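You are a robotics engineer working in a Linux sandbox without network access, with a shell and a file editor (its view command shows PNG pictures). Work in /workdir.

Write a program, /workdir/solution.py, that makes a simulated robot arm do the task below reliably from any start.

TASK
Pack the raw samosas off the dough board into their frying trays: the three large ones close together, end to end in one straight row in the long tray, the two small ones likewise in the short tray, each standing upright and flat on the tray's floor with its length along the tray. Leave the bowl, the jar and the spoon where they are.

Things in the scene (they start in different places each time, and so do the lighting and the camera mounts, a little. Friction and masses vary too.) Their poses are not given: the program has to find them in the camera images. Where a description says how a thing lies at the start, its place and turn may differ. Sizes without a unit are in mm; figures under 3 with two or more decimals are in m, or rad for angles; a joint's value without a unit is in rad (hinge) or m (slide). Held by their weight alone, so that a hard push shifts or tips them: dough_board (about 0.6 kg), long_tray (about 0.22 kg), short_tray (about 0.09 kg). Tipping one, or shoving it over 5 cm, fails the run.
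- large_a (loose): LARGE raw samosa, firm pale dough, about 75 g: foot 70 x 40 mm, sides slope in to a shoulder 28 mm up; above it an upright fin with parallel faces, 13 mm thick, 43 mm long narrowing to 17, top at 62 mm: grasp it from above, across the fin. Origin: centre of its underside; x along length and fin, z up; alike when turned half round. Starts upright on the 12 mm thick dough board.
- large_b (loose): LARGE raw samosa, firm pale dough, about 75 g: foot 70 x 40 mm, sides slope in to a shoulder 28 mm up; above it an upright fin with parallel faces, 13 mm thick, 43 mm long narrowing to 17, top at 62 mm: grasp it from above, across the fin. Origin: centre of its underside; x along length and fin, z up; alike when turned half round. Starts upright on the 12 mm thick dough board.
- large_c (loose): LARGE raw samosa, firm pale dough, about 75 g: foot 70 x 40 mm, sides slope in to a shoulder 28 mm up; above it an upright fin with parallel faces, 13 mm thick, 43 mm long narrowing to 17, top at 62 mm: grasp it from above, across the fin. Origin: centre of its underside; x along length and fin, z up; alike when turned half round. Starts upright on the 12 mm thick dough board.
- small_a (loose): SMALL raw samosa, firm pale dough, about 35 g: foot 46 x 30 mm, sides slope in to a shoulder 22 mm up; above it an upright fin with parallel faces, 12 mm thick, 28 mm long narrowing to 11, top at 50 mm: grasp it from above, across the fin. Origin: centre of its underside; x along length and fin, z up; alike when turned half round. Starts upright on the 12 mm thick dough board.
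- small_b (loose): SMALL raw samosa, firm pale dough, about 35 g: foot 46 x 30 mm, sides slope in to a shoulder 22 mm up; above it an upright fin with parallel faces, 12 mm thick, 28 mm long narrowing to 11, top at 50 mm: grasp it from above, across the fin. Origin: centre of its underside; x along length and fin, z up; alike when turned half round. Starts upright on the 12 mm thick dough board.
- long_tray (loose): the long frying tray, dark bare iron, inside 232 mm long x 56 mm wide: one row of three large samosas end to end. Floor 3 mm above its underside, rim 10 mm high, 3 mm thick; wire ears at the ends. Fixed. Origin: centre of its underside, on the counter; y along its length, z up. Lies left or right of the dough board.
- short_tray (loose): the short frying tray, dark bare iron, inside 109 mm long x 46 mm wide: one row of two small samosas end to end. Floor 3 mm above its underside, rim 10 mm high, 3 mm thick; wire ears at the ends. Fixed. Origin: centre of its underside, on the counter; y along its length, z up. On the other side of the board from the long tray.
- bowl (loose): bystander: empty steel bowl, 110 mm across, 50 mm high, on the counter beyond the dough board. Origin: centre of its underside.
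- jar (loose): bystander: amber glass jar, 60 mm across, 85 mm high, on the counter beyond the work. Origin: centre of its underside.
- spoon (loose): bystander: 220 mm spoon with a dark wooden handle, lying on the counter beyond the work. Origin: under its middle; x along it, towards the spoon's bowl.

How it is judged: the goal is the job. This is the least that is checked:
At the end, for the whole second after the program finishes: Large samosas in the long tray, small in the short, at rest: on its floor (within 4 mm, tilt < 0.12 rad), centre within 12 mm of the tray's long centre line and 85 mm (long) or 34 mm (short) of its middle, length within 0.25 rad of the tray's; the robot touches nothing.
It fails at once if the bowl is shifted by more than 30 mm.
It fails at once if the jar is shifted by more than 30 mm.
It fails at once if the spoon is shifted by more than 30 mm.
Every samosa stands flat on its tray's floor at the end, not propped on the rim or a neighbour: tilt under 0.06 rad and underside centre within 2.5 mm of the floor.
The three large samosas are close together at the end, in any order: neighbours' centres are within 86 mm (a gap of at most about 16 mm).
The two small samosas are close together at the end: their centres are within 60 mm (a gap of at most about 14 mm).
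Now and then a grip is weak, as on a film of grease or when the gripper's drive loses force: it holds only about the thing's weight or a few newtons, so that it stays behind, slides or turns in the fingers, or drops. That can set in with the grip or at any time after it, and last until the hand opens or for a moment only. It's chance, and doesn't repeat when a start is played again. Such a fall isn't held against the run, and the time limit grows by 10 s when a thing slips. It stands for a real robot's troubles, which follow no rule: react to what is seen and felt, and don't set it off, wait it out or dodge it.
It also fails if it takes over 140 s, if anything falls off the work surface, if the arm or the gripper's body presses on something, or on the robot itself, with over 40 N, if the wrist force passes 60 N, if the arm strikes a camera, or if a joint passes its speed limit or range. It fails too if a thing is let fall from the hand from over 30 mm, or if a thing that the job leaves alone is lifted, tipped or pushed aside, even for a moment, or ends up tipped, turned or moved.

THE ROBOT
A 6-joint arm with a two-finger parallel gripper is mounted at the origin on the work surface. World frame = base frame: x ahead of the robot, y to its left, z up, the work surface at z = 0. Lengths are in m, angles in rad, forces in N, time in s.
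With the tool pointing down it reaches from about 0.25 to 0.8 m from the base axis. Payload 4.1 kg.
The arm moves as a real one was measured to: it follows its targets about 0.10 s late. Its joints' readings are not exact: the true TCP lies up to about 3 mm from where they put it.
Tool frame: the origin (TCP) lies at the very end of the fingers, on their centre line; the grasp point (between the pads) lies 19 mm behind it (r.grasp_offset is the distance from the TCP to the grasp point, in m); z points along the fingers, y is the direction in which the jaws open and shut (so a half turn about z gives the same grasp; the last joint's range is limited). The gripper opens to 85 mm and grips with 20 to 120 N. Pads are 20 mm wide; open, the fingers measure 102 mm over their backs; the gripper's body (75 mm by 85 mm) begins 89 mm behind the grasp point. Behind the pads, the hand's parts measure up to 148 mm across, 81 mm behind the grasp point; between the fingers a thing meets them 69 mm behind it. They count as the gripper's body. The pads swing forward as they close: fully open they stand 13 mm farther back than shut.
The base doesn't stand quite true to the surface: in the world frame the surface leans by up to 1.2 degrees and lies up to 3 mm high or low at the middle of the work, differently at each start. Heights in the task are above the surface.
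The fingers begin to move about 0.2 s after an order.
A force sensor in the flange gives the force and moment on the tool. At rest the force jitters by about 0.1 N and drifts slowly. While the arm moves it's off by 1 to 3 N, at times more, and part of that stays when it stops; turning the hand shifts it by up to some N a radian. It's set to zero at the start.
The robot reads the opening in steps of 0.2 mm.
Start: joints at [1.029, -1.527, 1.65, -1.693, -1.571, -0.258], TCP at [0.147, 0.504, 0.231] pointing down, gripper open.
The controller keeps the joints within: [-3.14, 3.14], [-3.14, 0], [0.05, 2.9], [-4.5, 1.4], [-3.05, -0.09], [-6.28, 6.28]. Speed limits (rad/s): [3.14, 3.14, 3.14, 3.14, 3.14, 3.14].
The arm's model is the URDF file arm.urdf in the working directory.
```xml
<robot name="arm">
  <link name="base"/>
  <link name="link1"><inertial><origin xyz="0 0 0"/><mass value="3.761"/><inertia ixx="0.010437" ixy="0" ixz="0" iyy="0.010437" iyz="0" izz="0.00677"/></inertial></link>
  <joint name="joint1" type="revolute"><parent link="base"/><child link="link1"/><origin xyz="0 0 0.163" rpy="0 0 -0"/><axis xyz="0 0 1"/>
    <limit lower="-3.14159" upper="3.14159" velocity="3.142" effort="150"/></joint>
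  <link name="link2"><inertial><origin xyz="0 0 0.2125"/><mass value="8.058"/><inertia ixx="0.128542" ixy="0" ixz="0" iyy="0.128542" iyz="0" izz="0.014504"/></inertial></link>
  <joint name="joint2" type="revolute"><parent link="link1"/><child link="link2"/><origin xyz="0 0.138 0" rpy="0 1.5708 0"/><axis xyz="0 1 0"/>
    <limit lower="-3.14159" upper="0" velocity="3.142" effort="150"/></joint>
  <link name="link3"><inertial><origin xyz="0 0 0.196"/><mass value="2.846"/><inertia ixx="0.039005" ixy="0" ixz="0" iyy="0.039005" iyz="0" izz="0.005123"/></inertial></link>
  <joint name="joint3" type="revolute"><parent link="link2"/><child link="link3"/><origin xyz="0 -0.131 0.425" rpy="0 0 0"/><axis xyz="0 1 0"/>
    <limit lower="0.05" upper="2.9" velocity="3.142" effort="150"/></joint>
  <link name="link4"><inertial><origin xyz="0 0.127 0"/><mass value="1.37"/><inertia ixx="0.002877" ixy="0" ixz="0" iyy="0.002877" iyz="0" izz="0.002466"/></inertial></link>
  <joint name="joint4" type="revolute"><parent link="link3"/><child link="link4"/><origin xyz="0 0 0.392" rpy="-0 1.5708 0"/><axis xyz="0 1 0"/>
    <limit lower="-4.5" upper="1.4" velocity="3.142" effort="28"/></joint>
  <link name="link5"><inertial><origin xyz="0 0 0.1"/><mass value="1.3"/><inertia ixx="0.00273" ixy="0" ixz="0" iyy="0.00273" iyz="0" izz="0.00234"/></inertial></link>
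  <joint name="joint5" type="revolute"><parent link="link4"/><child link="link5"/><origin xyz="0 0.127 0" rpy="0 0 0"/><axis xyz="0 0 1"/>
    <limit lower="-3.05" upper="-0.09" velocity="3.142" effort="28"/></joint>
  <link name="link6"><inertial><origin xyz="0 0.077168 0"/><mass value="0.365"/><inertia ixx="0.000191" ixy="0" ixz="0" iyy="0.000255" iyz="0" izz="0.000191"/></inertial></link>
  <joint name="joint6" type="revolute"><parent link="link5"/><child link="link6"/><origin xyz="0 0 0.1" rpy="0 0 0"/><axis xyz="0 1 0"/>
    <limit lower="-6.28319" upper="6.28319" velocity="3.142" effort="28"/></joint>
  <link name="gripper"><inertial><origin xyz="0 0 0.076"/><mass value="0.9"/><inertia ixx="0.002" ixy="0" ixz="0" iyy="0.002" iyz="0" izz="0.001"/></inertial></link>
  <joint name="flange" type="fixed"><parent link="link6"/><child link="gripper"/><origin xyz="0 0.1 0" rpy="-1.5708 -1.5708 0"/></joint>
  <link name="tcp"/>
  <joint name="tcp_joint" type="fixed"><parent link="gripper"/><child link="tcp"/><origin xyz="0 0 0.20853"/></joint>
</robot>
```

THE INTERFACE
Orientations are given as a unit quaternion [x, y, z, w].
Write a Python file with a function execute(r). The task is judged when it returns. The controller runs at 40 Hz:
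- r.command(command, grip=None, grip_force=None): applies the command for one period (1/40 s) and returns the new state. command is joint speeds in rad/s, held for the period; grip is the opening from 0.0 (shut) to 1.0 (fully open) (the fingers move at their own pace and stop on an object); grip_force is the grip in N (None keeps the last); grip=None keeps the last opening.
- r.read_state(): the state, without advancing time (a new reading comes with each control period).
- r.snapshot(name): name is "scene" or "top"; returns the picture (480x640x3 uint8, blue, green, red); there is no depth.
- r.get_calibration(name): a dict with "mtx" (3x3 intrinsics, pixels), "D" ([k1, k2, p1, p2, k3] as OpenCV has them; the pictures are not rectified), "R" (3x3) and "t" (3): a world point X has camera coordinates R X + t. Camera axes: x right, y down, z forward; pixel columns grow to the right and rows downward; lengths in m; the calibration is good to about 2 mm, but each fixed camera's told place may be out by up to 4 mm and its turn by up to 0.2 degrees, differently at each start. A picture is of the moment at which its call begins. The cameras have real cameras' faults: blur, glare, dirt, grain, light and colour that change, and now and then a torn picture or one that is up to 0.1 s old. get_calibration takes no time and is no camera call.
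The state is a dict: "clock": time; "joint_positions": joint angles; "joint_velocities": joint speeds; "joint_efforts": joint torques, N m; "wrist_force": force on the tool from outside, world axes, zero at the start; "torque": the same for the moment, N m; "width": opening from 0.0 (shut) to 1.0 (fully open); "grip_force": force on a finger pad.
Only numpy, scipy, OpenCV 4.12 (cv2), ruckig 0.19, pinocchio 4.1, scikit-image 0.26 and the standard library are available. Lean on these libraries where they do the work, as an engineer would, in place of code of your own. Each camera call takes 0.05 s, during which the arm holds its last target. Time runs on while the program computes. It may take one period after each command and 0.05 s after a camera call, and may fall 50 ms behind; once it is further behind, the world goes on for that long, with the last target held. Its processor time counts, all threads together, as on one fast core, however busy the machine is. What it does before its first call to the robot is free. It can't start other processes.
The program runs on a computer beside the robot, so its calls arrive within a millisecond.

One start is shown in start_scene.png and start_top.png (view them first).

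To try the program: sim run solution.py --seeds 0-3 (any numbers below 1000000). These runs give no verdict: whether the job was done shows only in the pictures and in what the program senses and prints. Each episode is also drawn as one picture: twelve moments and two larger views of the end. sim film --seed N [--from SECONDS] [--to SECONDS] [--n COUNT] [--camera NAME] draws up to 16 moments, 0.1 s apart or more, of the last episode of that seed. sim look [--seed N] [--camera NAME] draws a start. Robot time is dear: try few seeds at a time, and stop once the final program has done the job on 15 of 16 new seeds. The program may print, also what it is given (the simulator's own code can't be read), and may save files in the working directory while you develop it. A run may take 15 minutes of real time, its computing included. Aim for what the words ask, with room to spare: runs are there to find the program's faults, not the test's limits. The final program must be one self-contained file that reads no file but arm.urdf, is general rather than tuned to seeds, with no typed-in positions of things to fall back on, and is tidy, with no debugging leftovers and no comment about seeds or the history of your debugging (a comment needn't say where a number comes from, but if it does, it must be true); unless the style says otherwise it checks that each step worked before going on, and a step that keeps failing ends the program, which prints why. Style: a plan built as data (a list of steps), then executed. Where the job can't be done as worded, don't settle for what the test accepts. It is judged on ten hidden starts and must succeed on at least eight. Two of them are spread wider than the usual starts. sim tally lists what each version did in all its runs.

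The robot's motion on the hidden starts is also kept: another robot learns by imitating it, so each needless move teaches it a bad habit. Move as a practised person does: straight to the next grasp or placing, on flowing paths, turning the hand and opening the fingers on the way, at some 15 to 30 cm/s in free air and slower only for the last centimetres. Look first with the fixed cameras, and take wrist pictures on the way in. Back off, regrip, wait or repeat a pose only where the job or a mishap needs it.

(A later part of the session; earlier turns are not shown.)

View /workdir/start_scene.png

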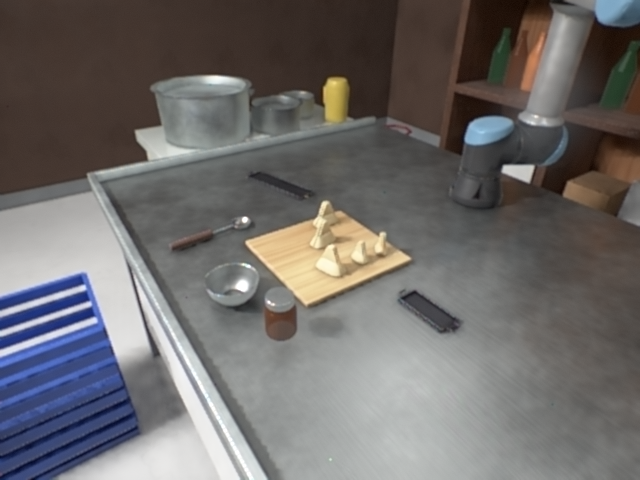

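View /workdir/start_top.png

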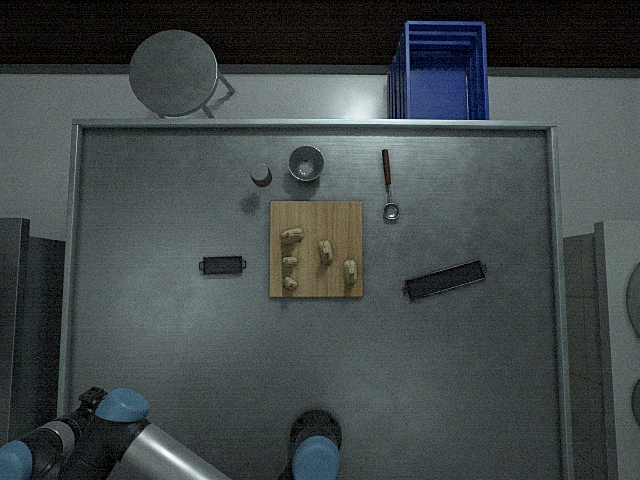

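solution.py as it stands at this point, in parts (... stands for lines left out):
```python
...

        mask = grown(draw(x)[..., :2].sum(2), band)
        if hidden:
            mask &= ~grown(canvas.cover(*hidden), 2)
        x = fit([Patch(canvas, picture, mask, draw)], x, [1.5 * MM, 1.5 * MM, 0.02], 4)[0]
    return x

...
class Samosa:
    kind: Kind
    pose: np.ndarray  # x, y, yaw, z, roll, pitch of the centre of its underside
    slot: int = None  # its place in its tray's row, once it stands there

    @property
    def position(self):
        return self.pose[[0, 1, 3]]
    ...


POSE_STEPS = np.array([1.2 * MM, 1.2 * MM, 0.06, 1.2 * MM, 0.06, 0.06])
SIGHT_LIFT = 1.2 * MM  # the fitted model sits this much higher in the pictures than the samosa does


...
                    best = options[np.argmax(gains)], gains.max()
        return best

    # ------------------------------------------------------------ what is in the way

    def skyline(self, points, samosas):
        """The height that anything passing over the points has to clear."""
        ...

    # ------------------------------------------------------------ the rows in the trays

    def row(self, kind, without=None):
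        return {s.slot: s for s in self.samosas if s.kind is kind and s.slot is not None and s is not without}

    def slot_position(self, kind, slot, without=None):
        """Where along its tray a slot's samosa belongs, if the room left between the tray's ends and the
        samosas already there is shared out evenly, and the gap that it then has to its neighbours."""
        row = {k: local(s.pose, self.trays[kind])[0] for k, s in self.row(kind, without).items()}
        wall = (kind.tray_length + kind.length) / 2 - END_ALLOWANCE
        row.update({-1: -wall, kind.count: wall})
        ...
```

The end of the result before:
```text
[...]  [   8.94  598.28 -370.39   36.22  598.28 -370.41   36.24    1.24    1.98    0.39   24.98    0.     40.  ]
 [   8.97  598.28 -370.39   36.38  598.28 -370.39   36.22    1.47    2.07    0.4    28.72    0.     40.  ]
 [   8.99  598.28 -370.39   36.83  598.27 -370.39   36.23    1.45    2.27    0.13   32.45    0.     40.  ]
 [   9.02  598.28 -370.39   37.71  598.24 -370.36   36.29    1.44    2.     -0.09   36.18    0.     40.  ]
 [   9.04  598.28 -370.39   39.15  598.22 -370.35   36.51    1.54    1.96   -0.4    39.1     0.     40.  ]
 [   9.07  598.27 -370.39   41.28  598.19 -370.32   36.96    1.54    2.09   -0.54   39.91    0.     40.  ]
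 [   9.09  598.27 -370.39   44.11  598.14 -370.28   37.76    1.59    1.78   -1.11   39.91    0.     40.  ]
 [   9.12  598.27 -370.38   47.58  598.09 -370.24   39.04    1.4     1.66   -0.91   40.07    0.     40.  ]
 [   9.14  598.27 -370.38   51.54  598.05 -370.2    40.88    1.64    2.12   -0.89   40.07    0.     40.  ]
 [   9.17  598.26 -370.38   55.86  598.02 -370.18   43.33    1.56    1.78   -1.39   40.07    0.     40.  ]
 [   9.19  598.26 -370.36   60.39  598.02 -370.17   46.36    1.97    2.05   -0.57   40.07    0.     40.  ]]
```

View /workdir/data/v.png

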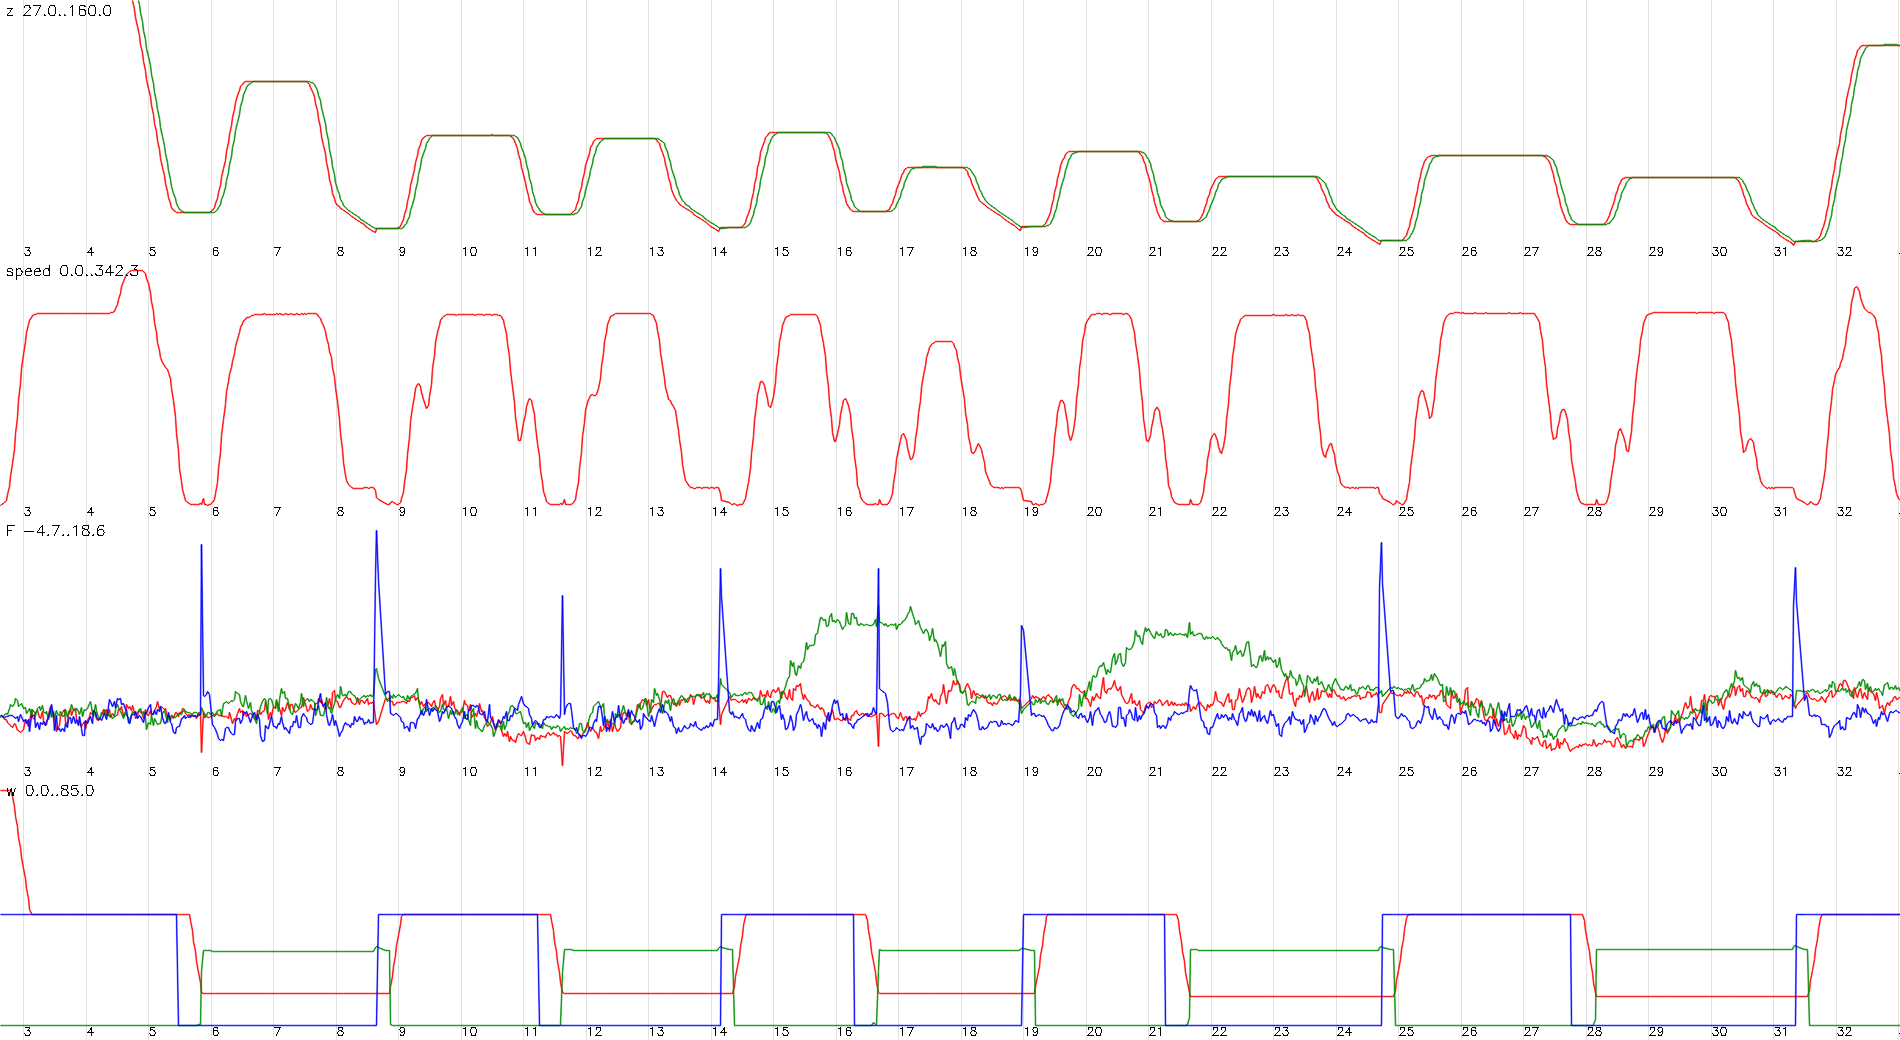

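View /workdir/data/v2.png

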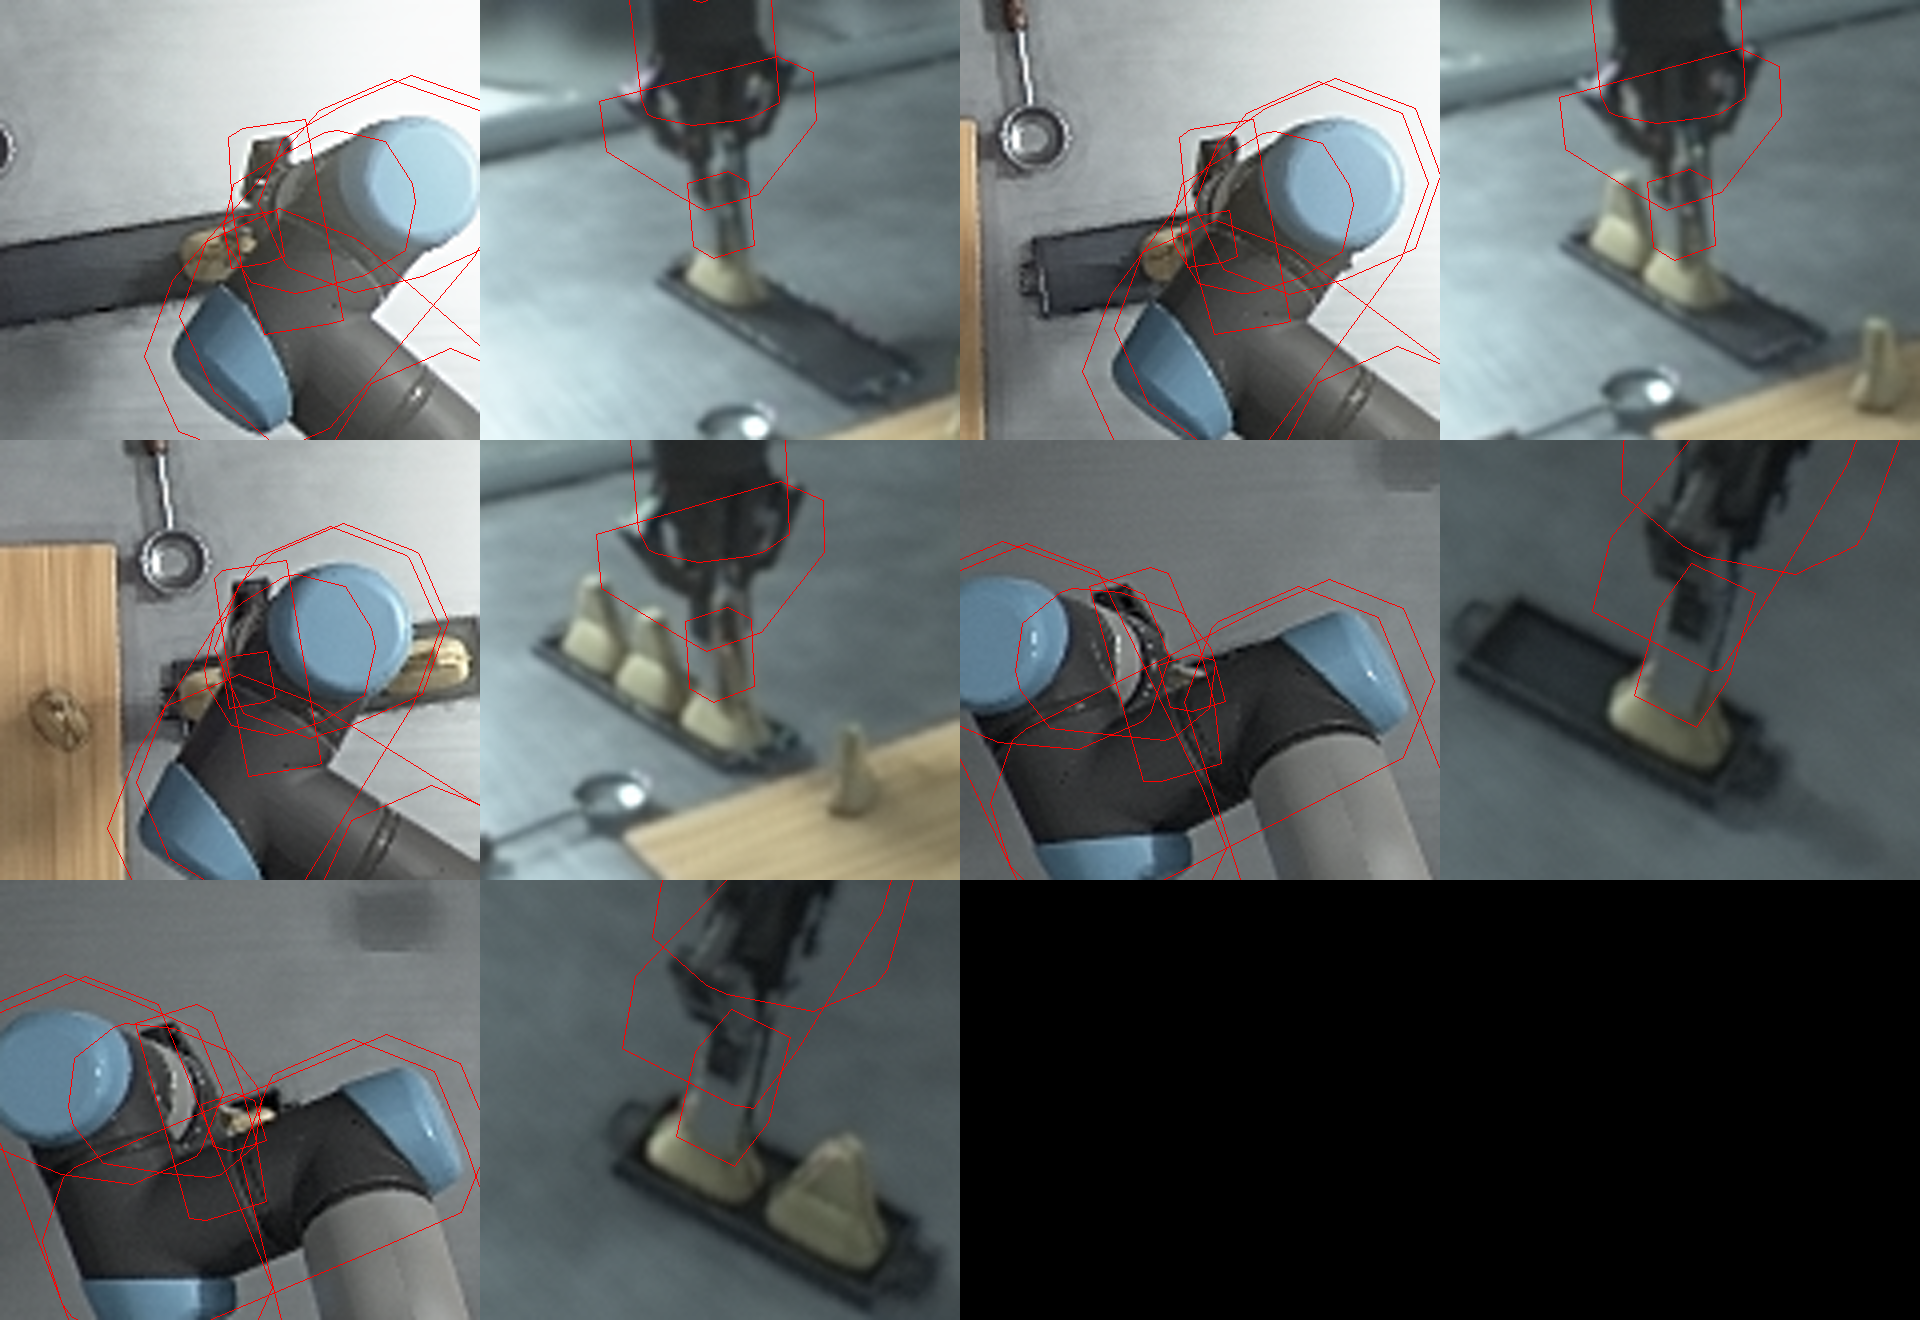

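```bash
cd /workdir; python - <<'E'
s=open('dev/part2.py').read()
s=s.replace("(0, 0.127, 0), 0.06), (5, (0, 0, -0.03), (0, 0, 0.1), 0.06)","(0, 0.127, 0), 0.053), (5, (0, 0, -0.03), (0, 0, 0.1), 0.053)").replace("(0, 0.08, 0), 0.056)","(0, 0.08, 0), 0.053)")
s=s.replace('''    rise, fall = z0 + profile(top - z0, CLIMB), top - profile(top - z1, CLIMB, end_speed)
''','''    rise, fall = z0 + profile(top - z0, CLIMB), top - profile(top - z1, CLIMB if top > z0 else GLIDE, end_speed)
''')
s=s.replace('''TRAVEL, TURNING, CLIMB = (0.28, 1.0, 7.0), (1.8, 6.0, 40.0), (0.2, 1.2, 10.0)  # speed, acceleration, jerk''','''# limits of speed, acceleration and jerk
TRAVEL, TURNING = (0.27, 1.0, 7.0), (1.6, 6.0, 40.0)
CLIMB, GLIDE = (0.17, 1.0, 9.0), (0.13, 1.0, 9.0)''')
a=s.index("    def hulls(self");b=s.index("        ball = ")
s=s[:a]+'''    def hulls(self, q=None):
        """Convex hulls that enclose the hand and then the links."""
        tool = self.pose_at(np.array(self.state["joint_positions"]) if q is None else q)
        hulls = [points @ tool.rotation.T + tool.translation for points in hand_hulls(self.width)]
'''+s[b:]
s=s.replace('''class Arm:''','''def hand_hulls(opening):
    """The fingers, their linkage and the gripper's body, in the tool's frame."""
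    half, tip = opening / 2, -setback(opening)
    return [block(11 * MM, half + 10 * MM, tip, tip - 45 * MM),
            np.vstack([outline(32 * MM, opening + 30 * MM, tip - 40 * MM), block(20 * MM, 72 * MM, -85 * MM, -115 * MM)]),
            np.vstack([outline(84 * MM, 90 * MM, z, 40 * MM) for z in (-105 * MM, -0.22)])]


def setback(opening):
    """How far behind the TCP the fingertips stand."""
    return 13 * MM * (opening / STROKE) ** 2.7


def hand_surface(opening):
    """Points spread over the hand, for keeping it clear of things."""
    hulls = hand_hulls(opening)
    return np.vstack([(1 - s) * hull + s * np.roll(hull, k, 0) for hull in hulls[:2] for k in (1, 4)
                      for s in (0.0, 0.25, 0.5, 0.75)] + [hulls[2][::2]])


class Arm:''')
s=s[:s.index("@dataclass\nclass Grasp")]+'''@dataclass
class Grasp:
    """The fingers centre a fin between them; along it, it sits off centre by `along - basis @ terms`."""
    along: float
    basis: np.ndarray
    height: float  # of the TCP over the samosa's underside


@dataclass
class Release:
    """A samosa just set down; it will be seen at `origin + basis @ terms`."""
    samosa: Samosa
    origin: np.ndarray
    basis: np.ndarray


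class Job:
    def __init__(self, r):
        self.r, self.arm = r, Arm(r)
        cameras = [Camera(**{key: r.get_calibration(name)[key] for key in ("mtx", "D", "R", "t")})
                   for name in ("top", "scene")]
        self.space = Workspace(cameras, self.look(4))
        self.hand_eye = HandEye(self.space.board[:2])
        self.floor_error = {}  # by kind: how much higher than expected the tray's floor was felt
        self.grasp = self.release = None

    # ------------------------------------------------------------ planning

    def plan(self):
        """The steps that remain. Samosas that are badly placed in a tray come first, fallen ones last.
        The rows are filled from their far ends, so that nothing is carried over them."""
        space, steps = self.space, []
        waiting = [s for s in space.samosas if s.slot is None]
        slots = {kind: [k for k in reversed(range(kind.count)) if k not in space.row(kind)] for kind in KINDS}

        def pack(samosa, slot):
            steps.extend([Step("pick", samosa), Step("place", samosa, slot)])
            waiting.remove(samosa)
            slots[samosa.kind].remove(slot)

        for samosa in [s for s in waiting if space.by_tray(s)]:
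            if samosa.tilt > FALLEN:
                return steps + [Step("stand_up", samosa), Step("inspect")]
            along = local(samosa.middle, space.trays[samosa.kind])[0]
            pack(samosa, min(slots[samosa.kind], key=lambda k: abs(space.slot_position(samosa.kind, k)[0] - along)))
        for kind in KINDS:
            upright = [s for s in waiting if s.kind is kind and s.tilt <= FALLEN]
            for samosa in min(itertools.permutations(upright), key=lambda order: self.order_cost(order, waiting)):
                pack(samosa, slots[kind][0])
        steps += [Step("stand_up", samosa) for samosa in waiting[:1]]
        return steps + [Step("inspect")] if steps else []

    def order_cost(self, order, waiting):
        """Prefers orders that need no lifting over other samosas, and that begin with a small turn:
        until the hand-eye offset is known, a turn makes an error of it."""
        cost = 0.0
        for i, samosa in enumerate(order):
            tray = self.space.trays[samosa.kind]
            way = np.linspace(samosa.pose[:2], tray[:2], 30)
            left = [s for s in waiting if s not in order[:i + 1]]
            cost += any(np.linalg.norm(way - s.pose[:2], axis=1).min() < 55 * MM for s in left)
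            cost += abs(half_turns(samosa.pose[2] - tray[2])) * (2.0, 0.5, 0.0)[i]
        return cost

    def run(self):
        steps, attempts = self.plan(), Counter()
        while steps:
            step = steps.pop(0)
            attempts[step.action, step.samosa] += 1
            if attempts[step.action, step.samosa] > (ATTEMPTS if step.samosa else 3 * ATTEMPTS):
                raise Failure(f"the step '{step.action}' keeps failing")
            try:
                getattr(self, step.action)(step)
            except Mishap as mishap:
                print(f"At {self.arm.state['clock']:.1f} s {mishap}.")
                steps = [Step("inspect")]
                continue
            if step.action == "inspect":
                steps = self.plan()

    # ------------------------------------------------------------ looking and moving

    def look(self, frames=1, names=("top", "scene")):
        """Pictures from the named cameras; a trimmed mean of several drops grain and torn frames."""
        shots = np.array([[self.r.snapshot(name) for name in names] for _ in range(frames)])
        self.arm.state = self.r.read_state()
        if frames > 2:
            pictures = (shots.sum(0, dtype=np.float32) - shots.min(0) - shots.max(0)) / (frames - 2)
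        else:
            pictures = shots.mean(0, dtype=np.float32)
        pictures = dict(zip(names, pictures))
        return View([pictures.get("top"), pictures.get("scene")], self.arm.hulls())

    def hand_pose(self, position, rotation):
        """The given pose or, if that is the smaller turn or the wrist needs it, the same turned half round."""
        now = self.arm.commanded.rotation
        options = [rotation, rotation @ turn(np.pi)]

        def cost(option):
            roll = pin.log3(now.T @ option)[2]
            return abs(roll) + 10 * (abs(self.arm.target[5] + roll) > 4.8)

        return pin.SE3(min(options, key=cost), np.array(position, float))

    def route(self, goal, held=None, load=(), end_speed=0.0):
        """Tool poses to the goal over whatever is in the way; `load` outlines the held samosa in the tool's frame."""
        space = self.space
        underside = np.vstack([hand_surface(self.arm.width if held else self.arm.grip * STROKE), *load])
        return arc(self.arm.commanded, goal, underside, lambda points: space.skyline(points, space.others(held)),
                   CARRY_CLEARANCE if held else HAND_CLEARANCE, end_speed)

    def follow(self, path, held=None, feel=0, shut=False):
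        """Follows a path, minding the grip on a held samosa and the force on the tool. In its last `feel`
        periods a light touch from below ends it. Tells whether it was ended by a contact."""
        arm, joints = self.arm, self.arm.joints_for(path)
        if joints is None:
            raise Failure(f"the arm cannot reach {path[-1].translation.round(3)}")
        forces, width = [arm.state["wrist_force"]], arm.width
        for i, q in enumerate(joints):
            left = len(joints) - i
            if shut and left == 2:
                arm.set_opening(0.0)  # the fingers start late, when the arm has settled
            arm.tick(q)
            forces.append(arm.state["wrist_force"])
            if held and arm.width < width - 6 * MM:
                held.pose[:2], held.astray = arm.measured.translation[:2], True
                arm.brake(joints[i + 1:])
                raise Mishap(f"a {held.kind.name} samosa slipped out of the fingers")
            change = forces[-1] - np.median(forces[-12:-2] or forces[:1], 0)
            if i > 10 and (np.linalg.norm(change) > BUMP_FORCE or (left <= feel and change[2] > TOUCH_FORCE)):
                arm.yield_to_contact()
                return True
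        return False

    def set_down(self, goal, held, load):
        """Carries a samosa to just above the goal and lowers it until it touches. Tells whether it did."""
        above = pin.SE3(goal.rotation, goal.translation + 11 * MM * UP)
        feel = [pin.SE3(goal.rotation, above.translation - depth * UP)
                for depth in np.arange(0, 24 * MM, TOUCH_SPEED * DT)[1:]]
        touched = self.follow(self.route(above, held, load, TOUCH_SPEED) + feel, held, len(feel))
        if self.arm.measured.translation[2] - goal.translation[2] > 28 * MM:
            raise Failure(f"a {held.kind.name} samosa struck something too high up to be let go")
        return touched

    def wait_for(self, done, complaint):
        for _ in range(int(3 / DT)):
            if done():
                return
            self.arm.tick()
        raise Failure(complaint)

    def open_hand(self, width=OPENING):
        arm, before = self.arm, self.arm.width
        arm.set_opening(width)
        arm.tick()
        self.wait_for(lambda: arm.width > min(before + 5 * MM, width - 3 * MM), "the fingers do not open")

    def close_hand(self, opening):
        """Waits until the closing fingers, which stood at `opening`, have stopped."""
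        arm, widths = self.arm, []

        def stopped():
            widths.append(arm.width)
            moved = widths[-1] < opening - 4 * MM or len(widths) > 30
            return moved and len(widths) > 1 and widths[-2] - widths[-1] < 0.5 * MM

        self.wait_for(stopped, "the fingers do not stop")

    def learn_from(self, seen, covariance):
        """Updates the hand-eye offset from where the samosa last set down is seen."""
        release, self.release = self.release, None
        along = heading(seen.pose[2])
        noise = 4 * covariance[:2, :2] + (0.7 * MM) ** 2 * np.eye(2) + (1.0 * MM) ** 2 * np.outer(along, along)
        self.hand_eye.update(release.basis, seen.pose[:2] - release.origin, noise)

    def check_release(self):
        """Looks at the samosa last set down, now that the arm is out of the way."""
        space, samosa = self.space, self.release.samosa
        view = self.look()
        seen, covariance = space.refine(view, samosa, space.others(samosa))
        shift = seen.pose[:2] - samosa.pose[:2]
        if np.linalg.norm(shift) > 12 * MM:
            self.release = None  # a bad picture or a bad placing; the inspection will tell
            return
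        doubt = (3 * MM) ** 2 * np.eye(2)
        samosa.pose[:2] += doubt @ np.linalg.solve(doubt + 4 * covariance[:2, :2], shift)
        self.learn_from(seen, covariance)

    # ------------------------------------------------------------ the steps

    def pick(self, step):
        """Grasps a samosa across its fin."""
        samosa, arm, kind = step.samosa, self.arm, step.samosa.kind
        height = kind.shoulder + GRASP_ABOVE_SHOULDER
        fin = samosa.position + samosa.rotation[:, 2] * height
        goal = self.hand_pose(fin - self.hand_eye.offset(fin), samosa.rotation @ DOWN)
        arm.set_opening(OPENING)
        if self.follow(self.route(goal), shut=True):
            samosa.astray = True
            self.open_hand()
            raise Mishap(f"the fingers struck something on the way to a {kind.name} samosa")
        if self.release:
            self.check_release()
        self.close_hand(OPENING)
        width = arm.width
        if not -4 * MM < width - kind.fin_thickness < 3 * MM:
            samosa.astray = True
            self.open_hand()
            raise Mishap(f"the fingers closed to {width / MM:.0f} mm, not on a {kind.name} samosa's fin")
        self.look(names=["scene"])
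        tool = arm.measured
        along = tool.rotation[:, 0]
        self.grasp = Grasp(along @ (fin - tool.translation), along[:2] @ self.hand_eye.basis(fin), height)

    def place(self, step):
        """Sets the held samosa down in its slot."""
        samosa, space, kind = step.samosa, self.space, step.samosa.kind
        grasp, tray = self.grasp, space.trays[kind]
        spot = placed(np.array([space.slot_position(kind, step.slot)[0], 0.0, 0.0]), tray)
        floor = space.level(spot) + TRAY_FLOOR
        goal = self.hand_pose([*spot[:2], floor + grasp.height + self.floor_error.get(kind, 0.0)], turn(tray[2]) @ DOWN)
        along = goal.rotation[:2, 0]
        basis = self.hand_eye.basis(spot) - np.outer(along, grasp.basis)
        goal.translation[:2] -= grasp.along * along + basis @ self.hand_eye.terms
        foot = outline(kind.length, kind.width, grasp.height, 0.35 * kind.width)
        touched = self.set_down(goal, samosa, [foot, (foot + np.roll(foot, 1, 0)) / 2, foot * [0.4, 0.4, 1]])
        tool = self.arm.measured.translation
        self.open_hand()
        self.release = Release(samosa, tool[:2] + grasp.along * along, basis)
        samosa.pose = np.array([*(self.release.origin + basis @ self.hand_eye.terms), tray[2], floor, 0.0, 0.0])
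        early = tool[2] - goal.translation[2]
        if not touched or early > 4.5 * MM:
            samosa.astray = True
            raise Mishap(f"a {kind.name} samosa " + (f"touched down {early / MM:.0f} mm early" if touched
                                                     else "did not touch the tray's floor"))
        self.floor_error[kind] = self.floor_error.get(kind, 0.0) + early
        samosa.slot = step.slot

    def stand_clear(self, samosas):
        """Lifts the hand to the nearest place from which the arm does not hide the samosas from the top camera."""
        arm, camera = self.arm, self.space.cameras[0]
        now = arm.commanded
        upright = turn(np.arctan2(now.rotation[1, 1], now.rotation[0, 1]) + np.pi / 2) @ DOWN
        marks = np.vstack([s.middle + outline(*[(140 if s.astray else 60) * MM] * 2, 0.0) for s in samosas])
        canvas = Canvas(camera, marks, 4)
        u, v = np.clip(camera.project(marks) - canvas.corner, 0, canvas.size - 1).astype(int).T
        moves = sorted(itertools.product((0.0, -0.06, -0.12, -0.18, -0.24), (0.0, -0.08, 0.08, -0.16, 0.16, 0.24)),
                       key=np.linalg.norm)
        best = len(marks) + 1, None
        for move in moves:
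            goal = pin.SE3(upright, np.r_[now.translation[:2] + move, max(now.translation[2], 0.13)])
            if goal.translation[0] > 0.15 and 0.32 < np.linalg.norm(goal.translation[:2]) < 0.72:
                joints = arm.joints_for([pin.SE3.Interpolate(now, goal, s) for s in (0.3, 0.7, 1.0)], timed=False)
                hidden = np.inf if joints is None else (canvas.cover(*arm.hulls(joints[-1]))[v, u] > 0.5).sum()
                if hidden < best[0]:
                    best = hidden, goal
                if hidden == 0:
                    break
        if best[1] is not None and self.follow(self.route(best[1])):
            print("The hand touched something while standing clear.")

    def inspect(self, step):
        """Finds every samosa again and decides which of them stand as they should."""
        space, arm = self.space, self.arm
        arm.set_opening(max(OPENING, arm.grip * STROKE))
        tool = arm.commanded.translation
        nearby = [s for s in space.samosas if s.astray or np.linalg.norm(s.pose[:2] - tool[:2]) < 0.09]
        if nearby:
            self.stand_clear(nearby)
        for _ in range(4):
            arm.tick()
        view = self.look(3)
        covariances = space.survey(view)
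        if self.release:
            samosa = self.release.samosa
            if samosa in covariances and samosa.tilt < 0.3:
                self.learn_from(samosa, covariances[samosa])
            self.release = None
        space.judge_rows()

    def stand_up(self, step):
        raise Failure("dev")


def execute(r):
    try:
        Job(r).run()
        print("All five samosas stand in their trays.")
    except Failure as failure:
        print(f"Stopped: {failure}.")
'''
s=s.replace("ATTEMPTS = 5\n","FALLEN = 0.9  # a samosa that leans more than this cannot be taken by its fin\nATTEMPTS = 5\n")
s=s.replace("def joints_for(self, path):","def joints_for(self, path, timed=True):").replace("inside.all() and slow.all() else","inside.all() and (slow.all() or not timed) else")
open('dev/part2.py','w').write(s)

s=open('dev/part1.py').read()
s=s.replace('''once it stands there
''','''once it stands there
    astray: bool = False  # it may have moved far, or fallen, since it was last seen
''')
s=s.replace('''    # ------------------------------------------------------------ what is in the way
''','''    def survey(self, view):
        """Brings the trays' and the samosas' poses up to date; gives the covariance of each samosa that was seen."""
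        covariances = {}
        for samosa in sorted(self.samosas, key=lambda s: s.astray):
            others = [s for s in self.others(samosa) if not s.astray]
            before = samosa if not samosa.astray else self.resting(samosa.kind, samosa.pose, samosa.pose[2])
            seen, covariance = self.refine(view, before, others)
            if covariance[0, 0] == 1 and not samosa.astray:
                continue  # hidden from both cameras
            evidence = self.evidence(view, [seen], others)[0]
            moved = np.linalg.norm(seen.pose[:2] - samosa.pose[:2]) > 6 * MM or abs(seen.pose[2] - samosa.pose[2]) > 0.15
            if samosa.astray or moved or evidence < CLEAR_EVIDENCE:
                for reach in (0.09, 0.2):
                    found, gain = self.search(view, samosa.kind, samosa.middle, others, reach)
                    if gain > evidence and np.diff(self.evidence(view, [seen, found], others))[0] > 0:
                        seen, evidence = found, gain
                    if evidence > CLEAR_EVIDENCE or not samosa.astray:
                        break
                tipped, _ = self.refine(view, seen, others, free=6, rounds=10)
                flat, gain = self.evidence(view, [seen, tipped], others)
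                if np.abs(tipped.pose[4:] - seen.pose[4:]).max() > 0.08 and gain > flat + 150:
                    seen, evidence = tipped, gain
                if evidence < CLEAR_EVIDENCE / 3:
                    raise Failure(f"a {samosa.kind.name} samosa cannot be found")
                if np.linalg.norm(seen.middle - samosa.middle) > 6 * MM:
                    samosa.slot = None
                seen, covariance = self.refine(view, seen, others)
            print("   seen", samosa.kind.name, samosa.slot, samosa.astray, (local(seen.pose, self.trays[samosa.kind]) / MM).round(1), "was", (local(samosa.pose, self.trays[samosa.kind]) / MM).round(1), "yaw %.2f" % half_turns(seen.pose[2] - self.trays[samosa.kind][2]), seen.pose[4:].round(2), round(evidence))  # DEV
            samosa.pose, samosa.astray, covariances[samosa] = seen.pose, False, covariance
        for kind, x in self.trays.items():
            camera = self.cameras[0].moved(-self.level(x) * UP, np.zeros(3))
            hidden = [points - self.level(x) * UP for points in view.robot + [s.points for s in self.samosas]]
            seen = fit_tray(camera, view.pictures[0], kind, x, hidden)
            print("   tray", kind.name, (local(seen, x) / MM).round(1), round(seen[2] - x[2], 3))  # DEV
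            if np.abs(tray_ends(kind, seen) - tray_ends(kind, x)).max() > 3 * MM:
                self.trays[kind] = seen
        return covariances

    # ------------------------------------------------------------ what is in the way
''')
s+='''
    def by_tray(self, samosa):
        """Whether a samosa is in a tray or near enough to one to be in the way."""
        return any(within(samosa.middle, x, np.array([kind.tray_length, kind.tray_width]) + samosa.kind.length)
                   for kind, x in self.trays.items())

    def judge_rows(self):
        """Gives a slot to each samosa that stands well in its row, and takes it from all others."""
        for kind in KINDS:
            tray, own = self.trays[kind], [s for s in self.samosas if s.kind is kind]
            pitch = (kind.tray_length + kind.length - 2 * END_ALLOWANCE) / (kind.count + 1)
            errors = {}
            for samosa in own:
                along, across = local(samosa.pose, tray)
                place = along / pitch + (kind.count - 1) / 2
                felt = samosa.slot is not None  # it was felt to come down on the floor, inside the rim
                stands = (samosa.tilt < 0.06 and abs(half_turns(samosa.pose[2] - tray[2])) < 0.12
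                          and abs(across) < 6 * MM and self.rim_room(samosa) > (-1.5 * MM if felt else 1.5 * MM))
                samosa.slot = int(np.clip(round(place), 0, kind.count - 1)) if stands else None
                errors[samosa] = abs(place - round(place))
            while True:
                row = self.row(kind)
                along = {k: local(s.pose, tray)[0] for k, s in row.items()}
                faults = [[row[k], row[k + 1]] for k in row
                          if k + 1 in row and not -2 * MM < along[k + 1] - along[k] - kind.length < 11 * MM]
                faults += [list(row.values()) for k in range(kind.count)
                           if k not in row and not 2.5 * MM < self.slot_position(kind, k)[1] < 9 * MM]
                if not faults:
                    break
                max(faults[0], key=errors.get).slot = None
'''
s=s.replace("SIGHT_LIFT = ","CLEAR_EVIDENCE = 1500  # a samosa in plain view gives about twice this\nSIGHT_LIFT = ")
s=s.replace("def row(self, kind, without=None):","def row(self, kind):").replace(" and s is not without}","}").replace("slot, without=None)","slot)").replace("self.row(kind, without)","self.row(kind)")
s=s.replace('''            mask &= ~grown(canvas.cover(*hidden), 2)
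''','''            whole = mask.sum()
            mask &= ~grown(canvas.cover(*hidden), 2)
            if mask.sum() < 0.35 * whole:
                break
''')
open('dev/part1.py','w').write(s)
E
sed -i "s/'right'/'stand_up'/" dev/tail.py; sh dev/build.sh; sim run dev/logged.py --seeds 2-9
```

```text
seed 2: ran (36.45 s, 2.05 s of it while the program computed)
  peaks (forces smoothed over 0.04 s; joint_speed as a share of its limit): {'wrist_N': 18.74, 'joint_speed': 0.4}
  printed:
      place large t=9.4 pos [74.9 -0.4] e [0. 0.] floor 0.7
      place large t=15.7 pos [-3.3 -0.3] e [2.2 0.2] floor -0.2
      place large t=22.1 pos [-76.5  -0.4] e [1.7 0.2] floor -0.2
      place small t=27.4 pos [25.6  0.5] e [ 3.1 -1.4] floor -0.6
      place small t=33.5 pos [-25.3   0.5] e [ 2.3 -0.4] floor -2.4
       seen small 0 False [-27.   -0.7] was [-25.3   0.5] yaw 0.00 [0. 0.] 1859
       seen large 1 False [-4.8  2.3] was [-3.7  0.8] yaw -0.05 [0. 0.] 6448
       seen large 0 False [-81.4   2.3] was [-79.8   0.4] yaw -0.03 [0. 0.] 6555
       seen small 1 False [25.5 -1.5] was [24.9 -1.5] yaw -0.04 [0. 0.] 2062
       seen large 2 False [67.7  0.7] was [69.8 -2.3] yaw -0.00 [0. 0.] 7875
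       tray large [ 0.2 -0. ] -0.002
       tray small [0.1 0.8] -0.007
    All five samosas stand in their trays.
    end 35.1 log -0.02512
seed 3: ran (3.7 s, 2.0 s of it while the program computed)
  peaks (forces smoothed over 0.04 s; joint_speed as a share of its limit): {'wrist_N': 0.02, 'joint_speed': 0.0}
  printed:
    Stopped: not all five samosas can be made out on the board.
    end 2.4 log -0.00313
seed 4: ran (41.73 s, 2.98 s of it while the program computed)
  peaks (forces smoothed over 0.04 s; joint_speed as a share of its limit): {'wrist_N': 16.81, 'joint_speed': 0.41}
  printed:
      place large t=9.1 pos [75.  -0.4] e [0. 0.] floor -1.2
      place large t=15.6 pos [ 0.3 -0.3] e [-1.6 -0.3] floor -1.8
      place large t=21.9 pos [-75.2  -0.5] e [-2.5 -0.7] floor -0.5
      place small t=27.3 pos [25.5  0.2] e [-2.9 -2. ] floor 0.5
      place small t=33.2 pos [-24.6   0.4] e [-3.5 -1.8] floor 1.8
       seen large 0 False [-77.   -0.3] was [-77.   -0.4] yaw -0.01 [0. 0.] 6982
       seen small 0 False [-26.1  -0. ] was [-24.6   0.4] yaw 0.00 [0. 0.] 1757
       seen large 2 False [74.9  2.6] was [75.   2.3] yaw -0.02 [0. 0.] 8564
       seen large 1 False [-1.8  0.4] was [-1.4  0.2] yaw -0.01 [0. 0.] 7146
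       seen small 1 False [26.3 -1.5] was [26.5 -1.4] yaw 0.00 [-0.02  0.14] 1648
       tray large [-0.2 -0.2] -0.001
       tray small [0.2 0.4] 0.003
      place small t=38.8 pos [25.2  0.2] e [-3.6 -0.8] floor 1.8
       seen large 0 False [-77.1  -0.3] was [-77.   -0.3] yaw -0.01 [0. 0.] 7080
       seen small 0 False [-25.4   0.2] was [-26.1  -0. ] yaw -0.01 [0. 0.] 1708
       seen large 2 False [74.5  3.1] was [74.9  2.6] yaw -0.02 [0. 0.] 8818
       seen large 1 False [-1.9  0.5] was [-1.8  0.4] yaw -0.01 [0. 0.] 7470
       seen small 1 False [23.5  0.1] was [25.2  0.2] yaw -0.06 [0. 0.] 1507
       tray large [-0.2 -0.2] -0.001
       tray small [0.  0.4] 0.003
    All five samosas stand in their trays.
    end 40.4 log -0.00579
seed 5: ran (34.11 s, 2.18 s of it while the program computed)
  peaks (forces smoothed over 0.04 s; joint_speed as a share of its limit): {'wrist_N': 13.64, 'joint_speed': 0.32}
  printed:
      place large t=9.0 pos [75.1  0.3] e [0. 0.] floor -1.1
      place large t=14.7 pos [-0.1  0.3] e [-0.5 -0.1] floor -1.0
      place large t=20.1 pos [-74.7   0.2] e [-0.4 -0. ] floor -1.2
      place small t=25.2 pos [25.5 -0.4] e [-0.6  0.4] floor 2.0
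      place small t=31.1 pos [-25.6  -0.4] e [-0.5 -0.1] floor 1.4
       seen large 0 False [-75.6   0.3] was [-75.6   0.4] yaw -0.01 [0. 0.] 4870
       seen large 1 False [-0.4  0.5] was [-0.3  0.5] yaw -0.00 [0. 0.] 4344
       seen small 0 False [-25.5  -0.1] was [-25.6  -0.4] yaw 0.01 [0. 0.] 3260
       seen large 2 False [74.4 -0.4] was [74.1 -0.5] yaw -0.01 [0. 0.] 4242
       seen small 1 False [23.9 -0.7] was [24.5 -0.9] yaw -0.01 [0. 0.] 3408
       tray large [0.2 0.4] -0.002
       tray small [ 0.1 -0.4] -0.001
    All five samosas stand in their trays.
    end 32.8 log -0.00547
seed 6: ran (32.22 s, 2.12 s of it while the program computed)
  peaks (forces smoothed over 0.04 s; joint_speed as a share of its limit): {'wrist_N': 22.58, 'joint_speed': 0.59}
  printed:
      place large t=8.2 pos [74.9 -0.4] e [0. 0.] floor 0.6
      place large t=13.7 pos [ 0.3 -0.6] e [-1.5 -0. ] floor 1.3
      place large t=19.2 pos [-74.8  -0.3] e [-1.8  0. ] floor 2.3
      place small t=24.4 pos [25.7  0.5] e [-1.6  0.4] floor 0.8
      place small t=29.4 pos [-25.6   0.2] e [-1.1  0.2] floor -0.7
       seen large 1 False [-0.2 -0.1] was [-0.3 -0.1] yaw 0.01 [0. 0.] 5330
       seen small 0 False [-24.2   0.3] was [-25.6   0.2] yaw 0.00 [0. 0.] 2286
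       seen large 2 False [74.9  1.8] was [74.9  1.6] yaw -0.00 [0. 0.] 6399
       seen large 0 False [-74.2  -0.6] was [-74.3  -0.5] yaw 0.00 [0. 0.] 4712
       seen small 1 False [24.5  1.8] was [24.4  1.5] yaw -0.01 [0. 0.] 2232
       tray large [ 0.4 -0.5] 0.003
       tray small [-0.1  0.7] 0.005
    All five samosas stand in their trays.
    end 30.9 log -0.02635
seed 7: ran (39.08 s, 3.25 s of it while the program computed)
  peaks (forces smoothed over 0.04 s; joint_speed as a share of its limit): {'wrist_N': 21.07, 'joint_speed': 0.62}
  printed:
      place large t=8.8 pos [74.8 -0.1] e [0. 0.] floor 2.9
      place large t=12.8 pos [-425.5   -9.3] e [-2.1 -0.8] floor 2.9
    At 12.8 s a large samosa slipped out of the fingers.
       seen large 2 False [74.7  3.6] was [74.7  3.4] yaw 0.00 [0. 0.] 9665
       seen large None False [-281.8   83.9] was [-281.8   83.8] yaw 1.22 [0. 0.] 5303
       seen small None False [-325.4  108.7] was [-325.4  108.8] yaw -0.81 [0. 0.] 2105
       seen small None False [-236.6  218.3] was [-236.7  218.2] yaw -0.53 [0. 0.] 1922
       seen large None True [-428.1   -8.2] was [-425.5   -9.3] yaw -1.07 [0. 0.] 5151
       tray large [-0.1  0.2] 0.0
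       tray small [0. 0.] 0.0
      place large t=20.2 pos [ 0.1 -0.4] e [-2.1 -0.8] floor 3.0
      place large t=25.1 pos [-75.2  -0.2] e [-2.6 -1.8] floor 2.1
      place small t=30.6 pos [25.8  0.4] e [-3.1 -2.3] floor -3.0
      place small t=36.2 pos [-25.6   0.2] e [-3.5 -1.7] floor -2.6
       seen large 2 False [74.4  3.9] was [74.7  3.6] yaw -0.01 [0. 0.] 9177
       seen large 1 False [-1.   1.1] was [-0.9  1. ] yaw -0.01 [0. 0.] 7817
       seen large 0 False [-76.4   0.9] was [-76.2   0.8] yaw -0.02 [0. 0.] 8069
       seen small 0 False [-25.4   0.3] was [-25.6   0.2] yaw -0.00 [0. 0.] 2656
       seen small 1 False [24.7 -0.3] was [24.5 -0.3] yaw -0.01 [0. 0.] 2633
       tray large [0.2 0.2] -0.002
       tray small [ 0.1 -0.1] -0.001
    All five samosas stand in their trays.
    end 37.8 log -0.00954
seed 8: ran (35.95 s, 2.15 s of it while the program computed)
  peaks (forces smoothed over 0.04 s; joint_speed as a share of its limit): {'wrist_N': 19.18, 'joint_speed': 0.42}
  printed:
      place large t=9.7 pos [75.1  0.3] e [0. 0.] floor 2.6
      place large t=16.1 pos [-0.2  0.3] e [-0.3  0. ] floor 1.4
      place large t=22.9 pos [-73.7   0.3] e [ 0.3 -0.9] floor 2.6
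      place small t=28.4 pos [25.4 -0.4] e [ 0.4 -1.1] floor -0.1
      place small t=33.1 pos [-25.8  -0.5] e [ 0.6 -1.3] floor 1.3
       seen large 1 False [1.7 0.3] was [1.5 0.3] yaw -0.00 [0. 0.] 3549
       seen small 0 False [-25.1  -0.7] was [-25.8  -0.5] yaw 0.01 [0. 0.] 4202
       seen large 0 False [-74.7   0.3] was [-74.8   0.3] yaw 0.00 [0. 0.] 4260
       seen large 2 False [73.9 -0.4] was [74.  -0.4] yaw 0.01 [0. 0.] 2981
       seen small 1 False [24.4 -0.6] was [24.3 -0.6] yaw -0.00 [0. 0.] 4538
       tray large [0.1 0.2] -0.0
       tray small [-0.2  0.3] -0.005
    All five samosas stand in their trays.
    end 34.6 log -0.03698
seed 9: ran (36.98 s, 2.93 s of it while the program computed)
  peaks (forces smoothed over 0.04 s; joint_speed as a share of its limit): {'wrist_N': 16.71, 'joint_speed': 0.49}
  printed:
      place large t=8.9 pos [75.2  0.4] e [0. 0.] floor -1.4
      place large t=15.3 pos [0.  0.1] e [0.7 0.2] floor 2.0
      place large t=20.4 pos [-74.6   0.3] e [0.8 0.3] floor 2.0
    At 20.4 s a large samosa touched down 8 mm early.
       seen large 2 False [74.4  1.5] was [74.6  1.3] yaw 0.01 [0. 0.] 3575
       seen large 1 False [-0.6  0.5] was [-0.3  0.4] yaw -0.02 [0. 0.] 2583
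       seen small None False [-222.4  -26. ] was [-221.7  -26.3] yaw -0.17 [0. 0.] 2983
       seen small None False [-345.7 -146.4] was [-345.7 -146.1] yaw 1.46 [0. 0.] 2842
       seen large None True [-76.2   0.8] was [-74.6   0.3] yaw -0.01 [0. 0.] 6285
       tray large [ 0.7 -0.1] 0.0
       tray small [-0.1  0.4] 0.006
      place small t=28.2 pos [25.4 -0.2] e [0.4 1.6] floor -2.1
      place small t=34.0 pos [-25.8  -0.4] e [1.1 0.5] floor -1.9
       seen large 2 False [74.3  1.6] was [74.4  1.5] yaw 0.02 [0. 0.] 3582
       seen large 1 False [-0.6  0.5] was [-0.6  0.5] yaw -0.00 [0. 0.] 3120
       seen small 1 False [23.8 -2.1] was [23.8 -2.1] yaw 0.00 [0. 0.] 2779
       seen large 0 False [-76.1   0.8] was [-76.2   0.8] yaw -0.01 [0. 0.] 3911
       seen small 0 False [-25.5  -0.6] was [-25.8  -0.4] yaw -0.02 [0. 0.] 3755
       tray large [0.4 0. ] -0.0
       tray small [-0.3  0.3] 0.003
    All five samosas stand in their trays.
    end 35.7 log 0.00438
seed 2 drawn, picture: /workdir/pics/film_34_2.png
seed 4 drawn, picture: /workdir/pics/film_34_4.png
seed 5 drawn, picture: /workdir/pics/film_34_5.png
seed 6 drawn, picture: /workdir/pics/film_34_6.png
seed 7 drawn, picture: /workdir/pics/film_34_7.png
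seed 8 drawn, picture: /workdir/pics/film_34_8.png
seed 9 drawn, picture: /workdir/pics/film_34_9.png
8 run
```

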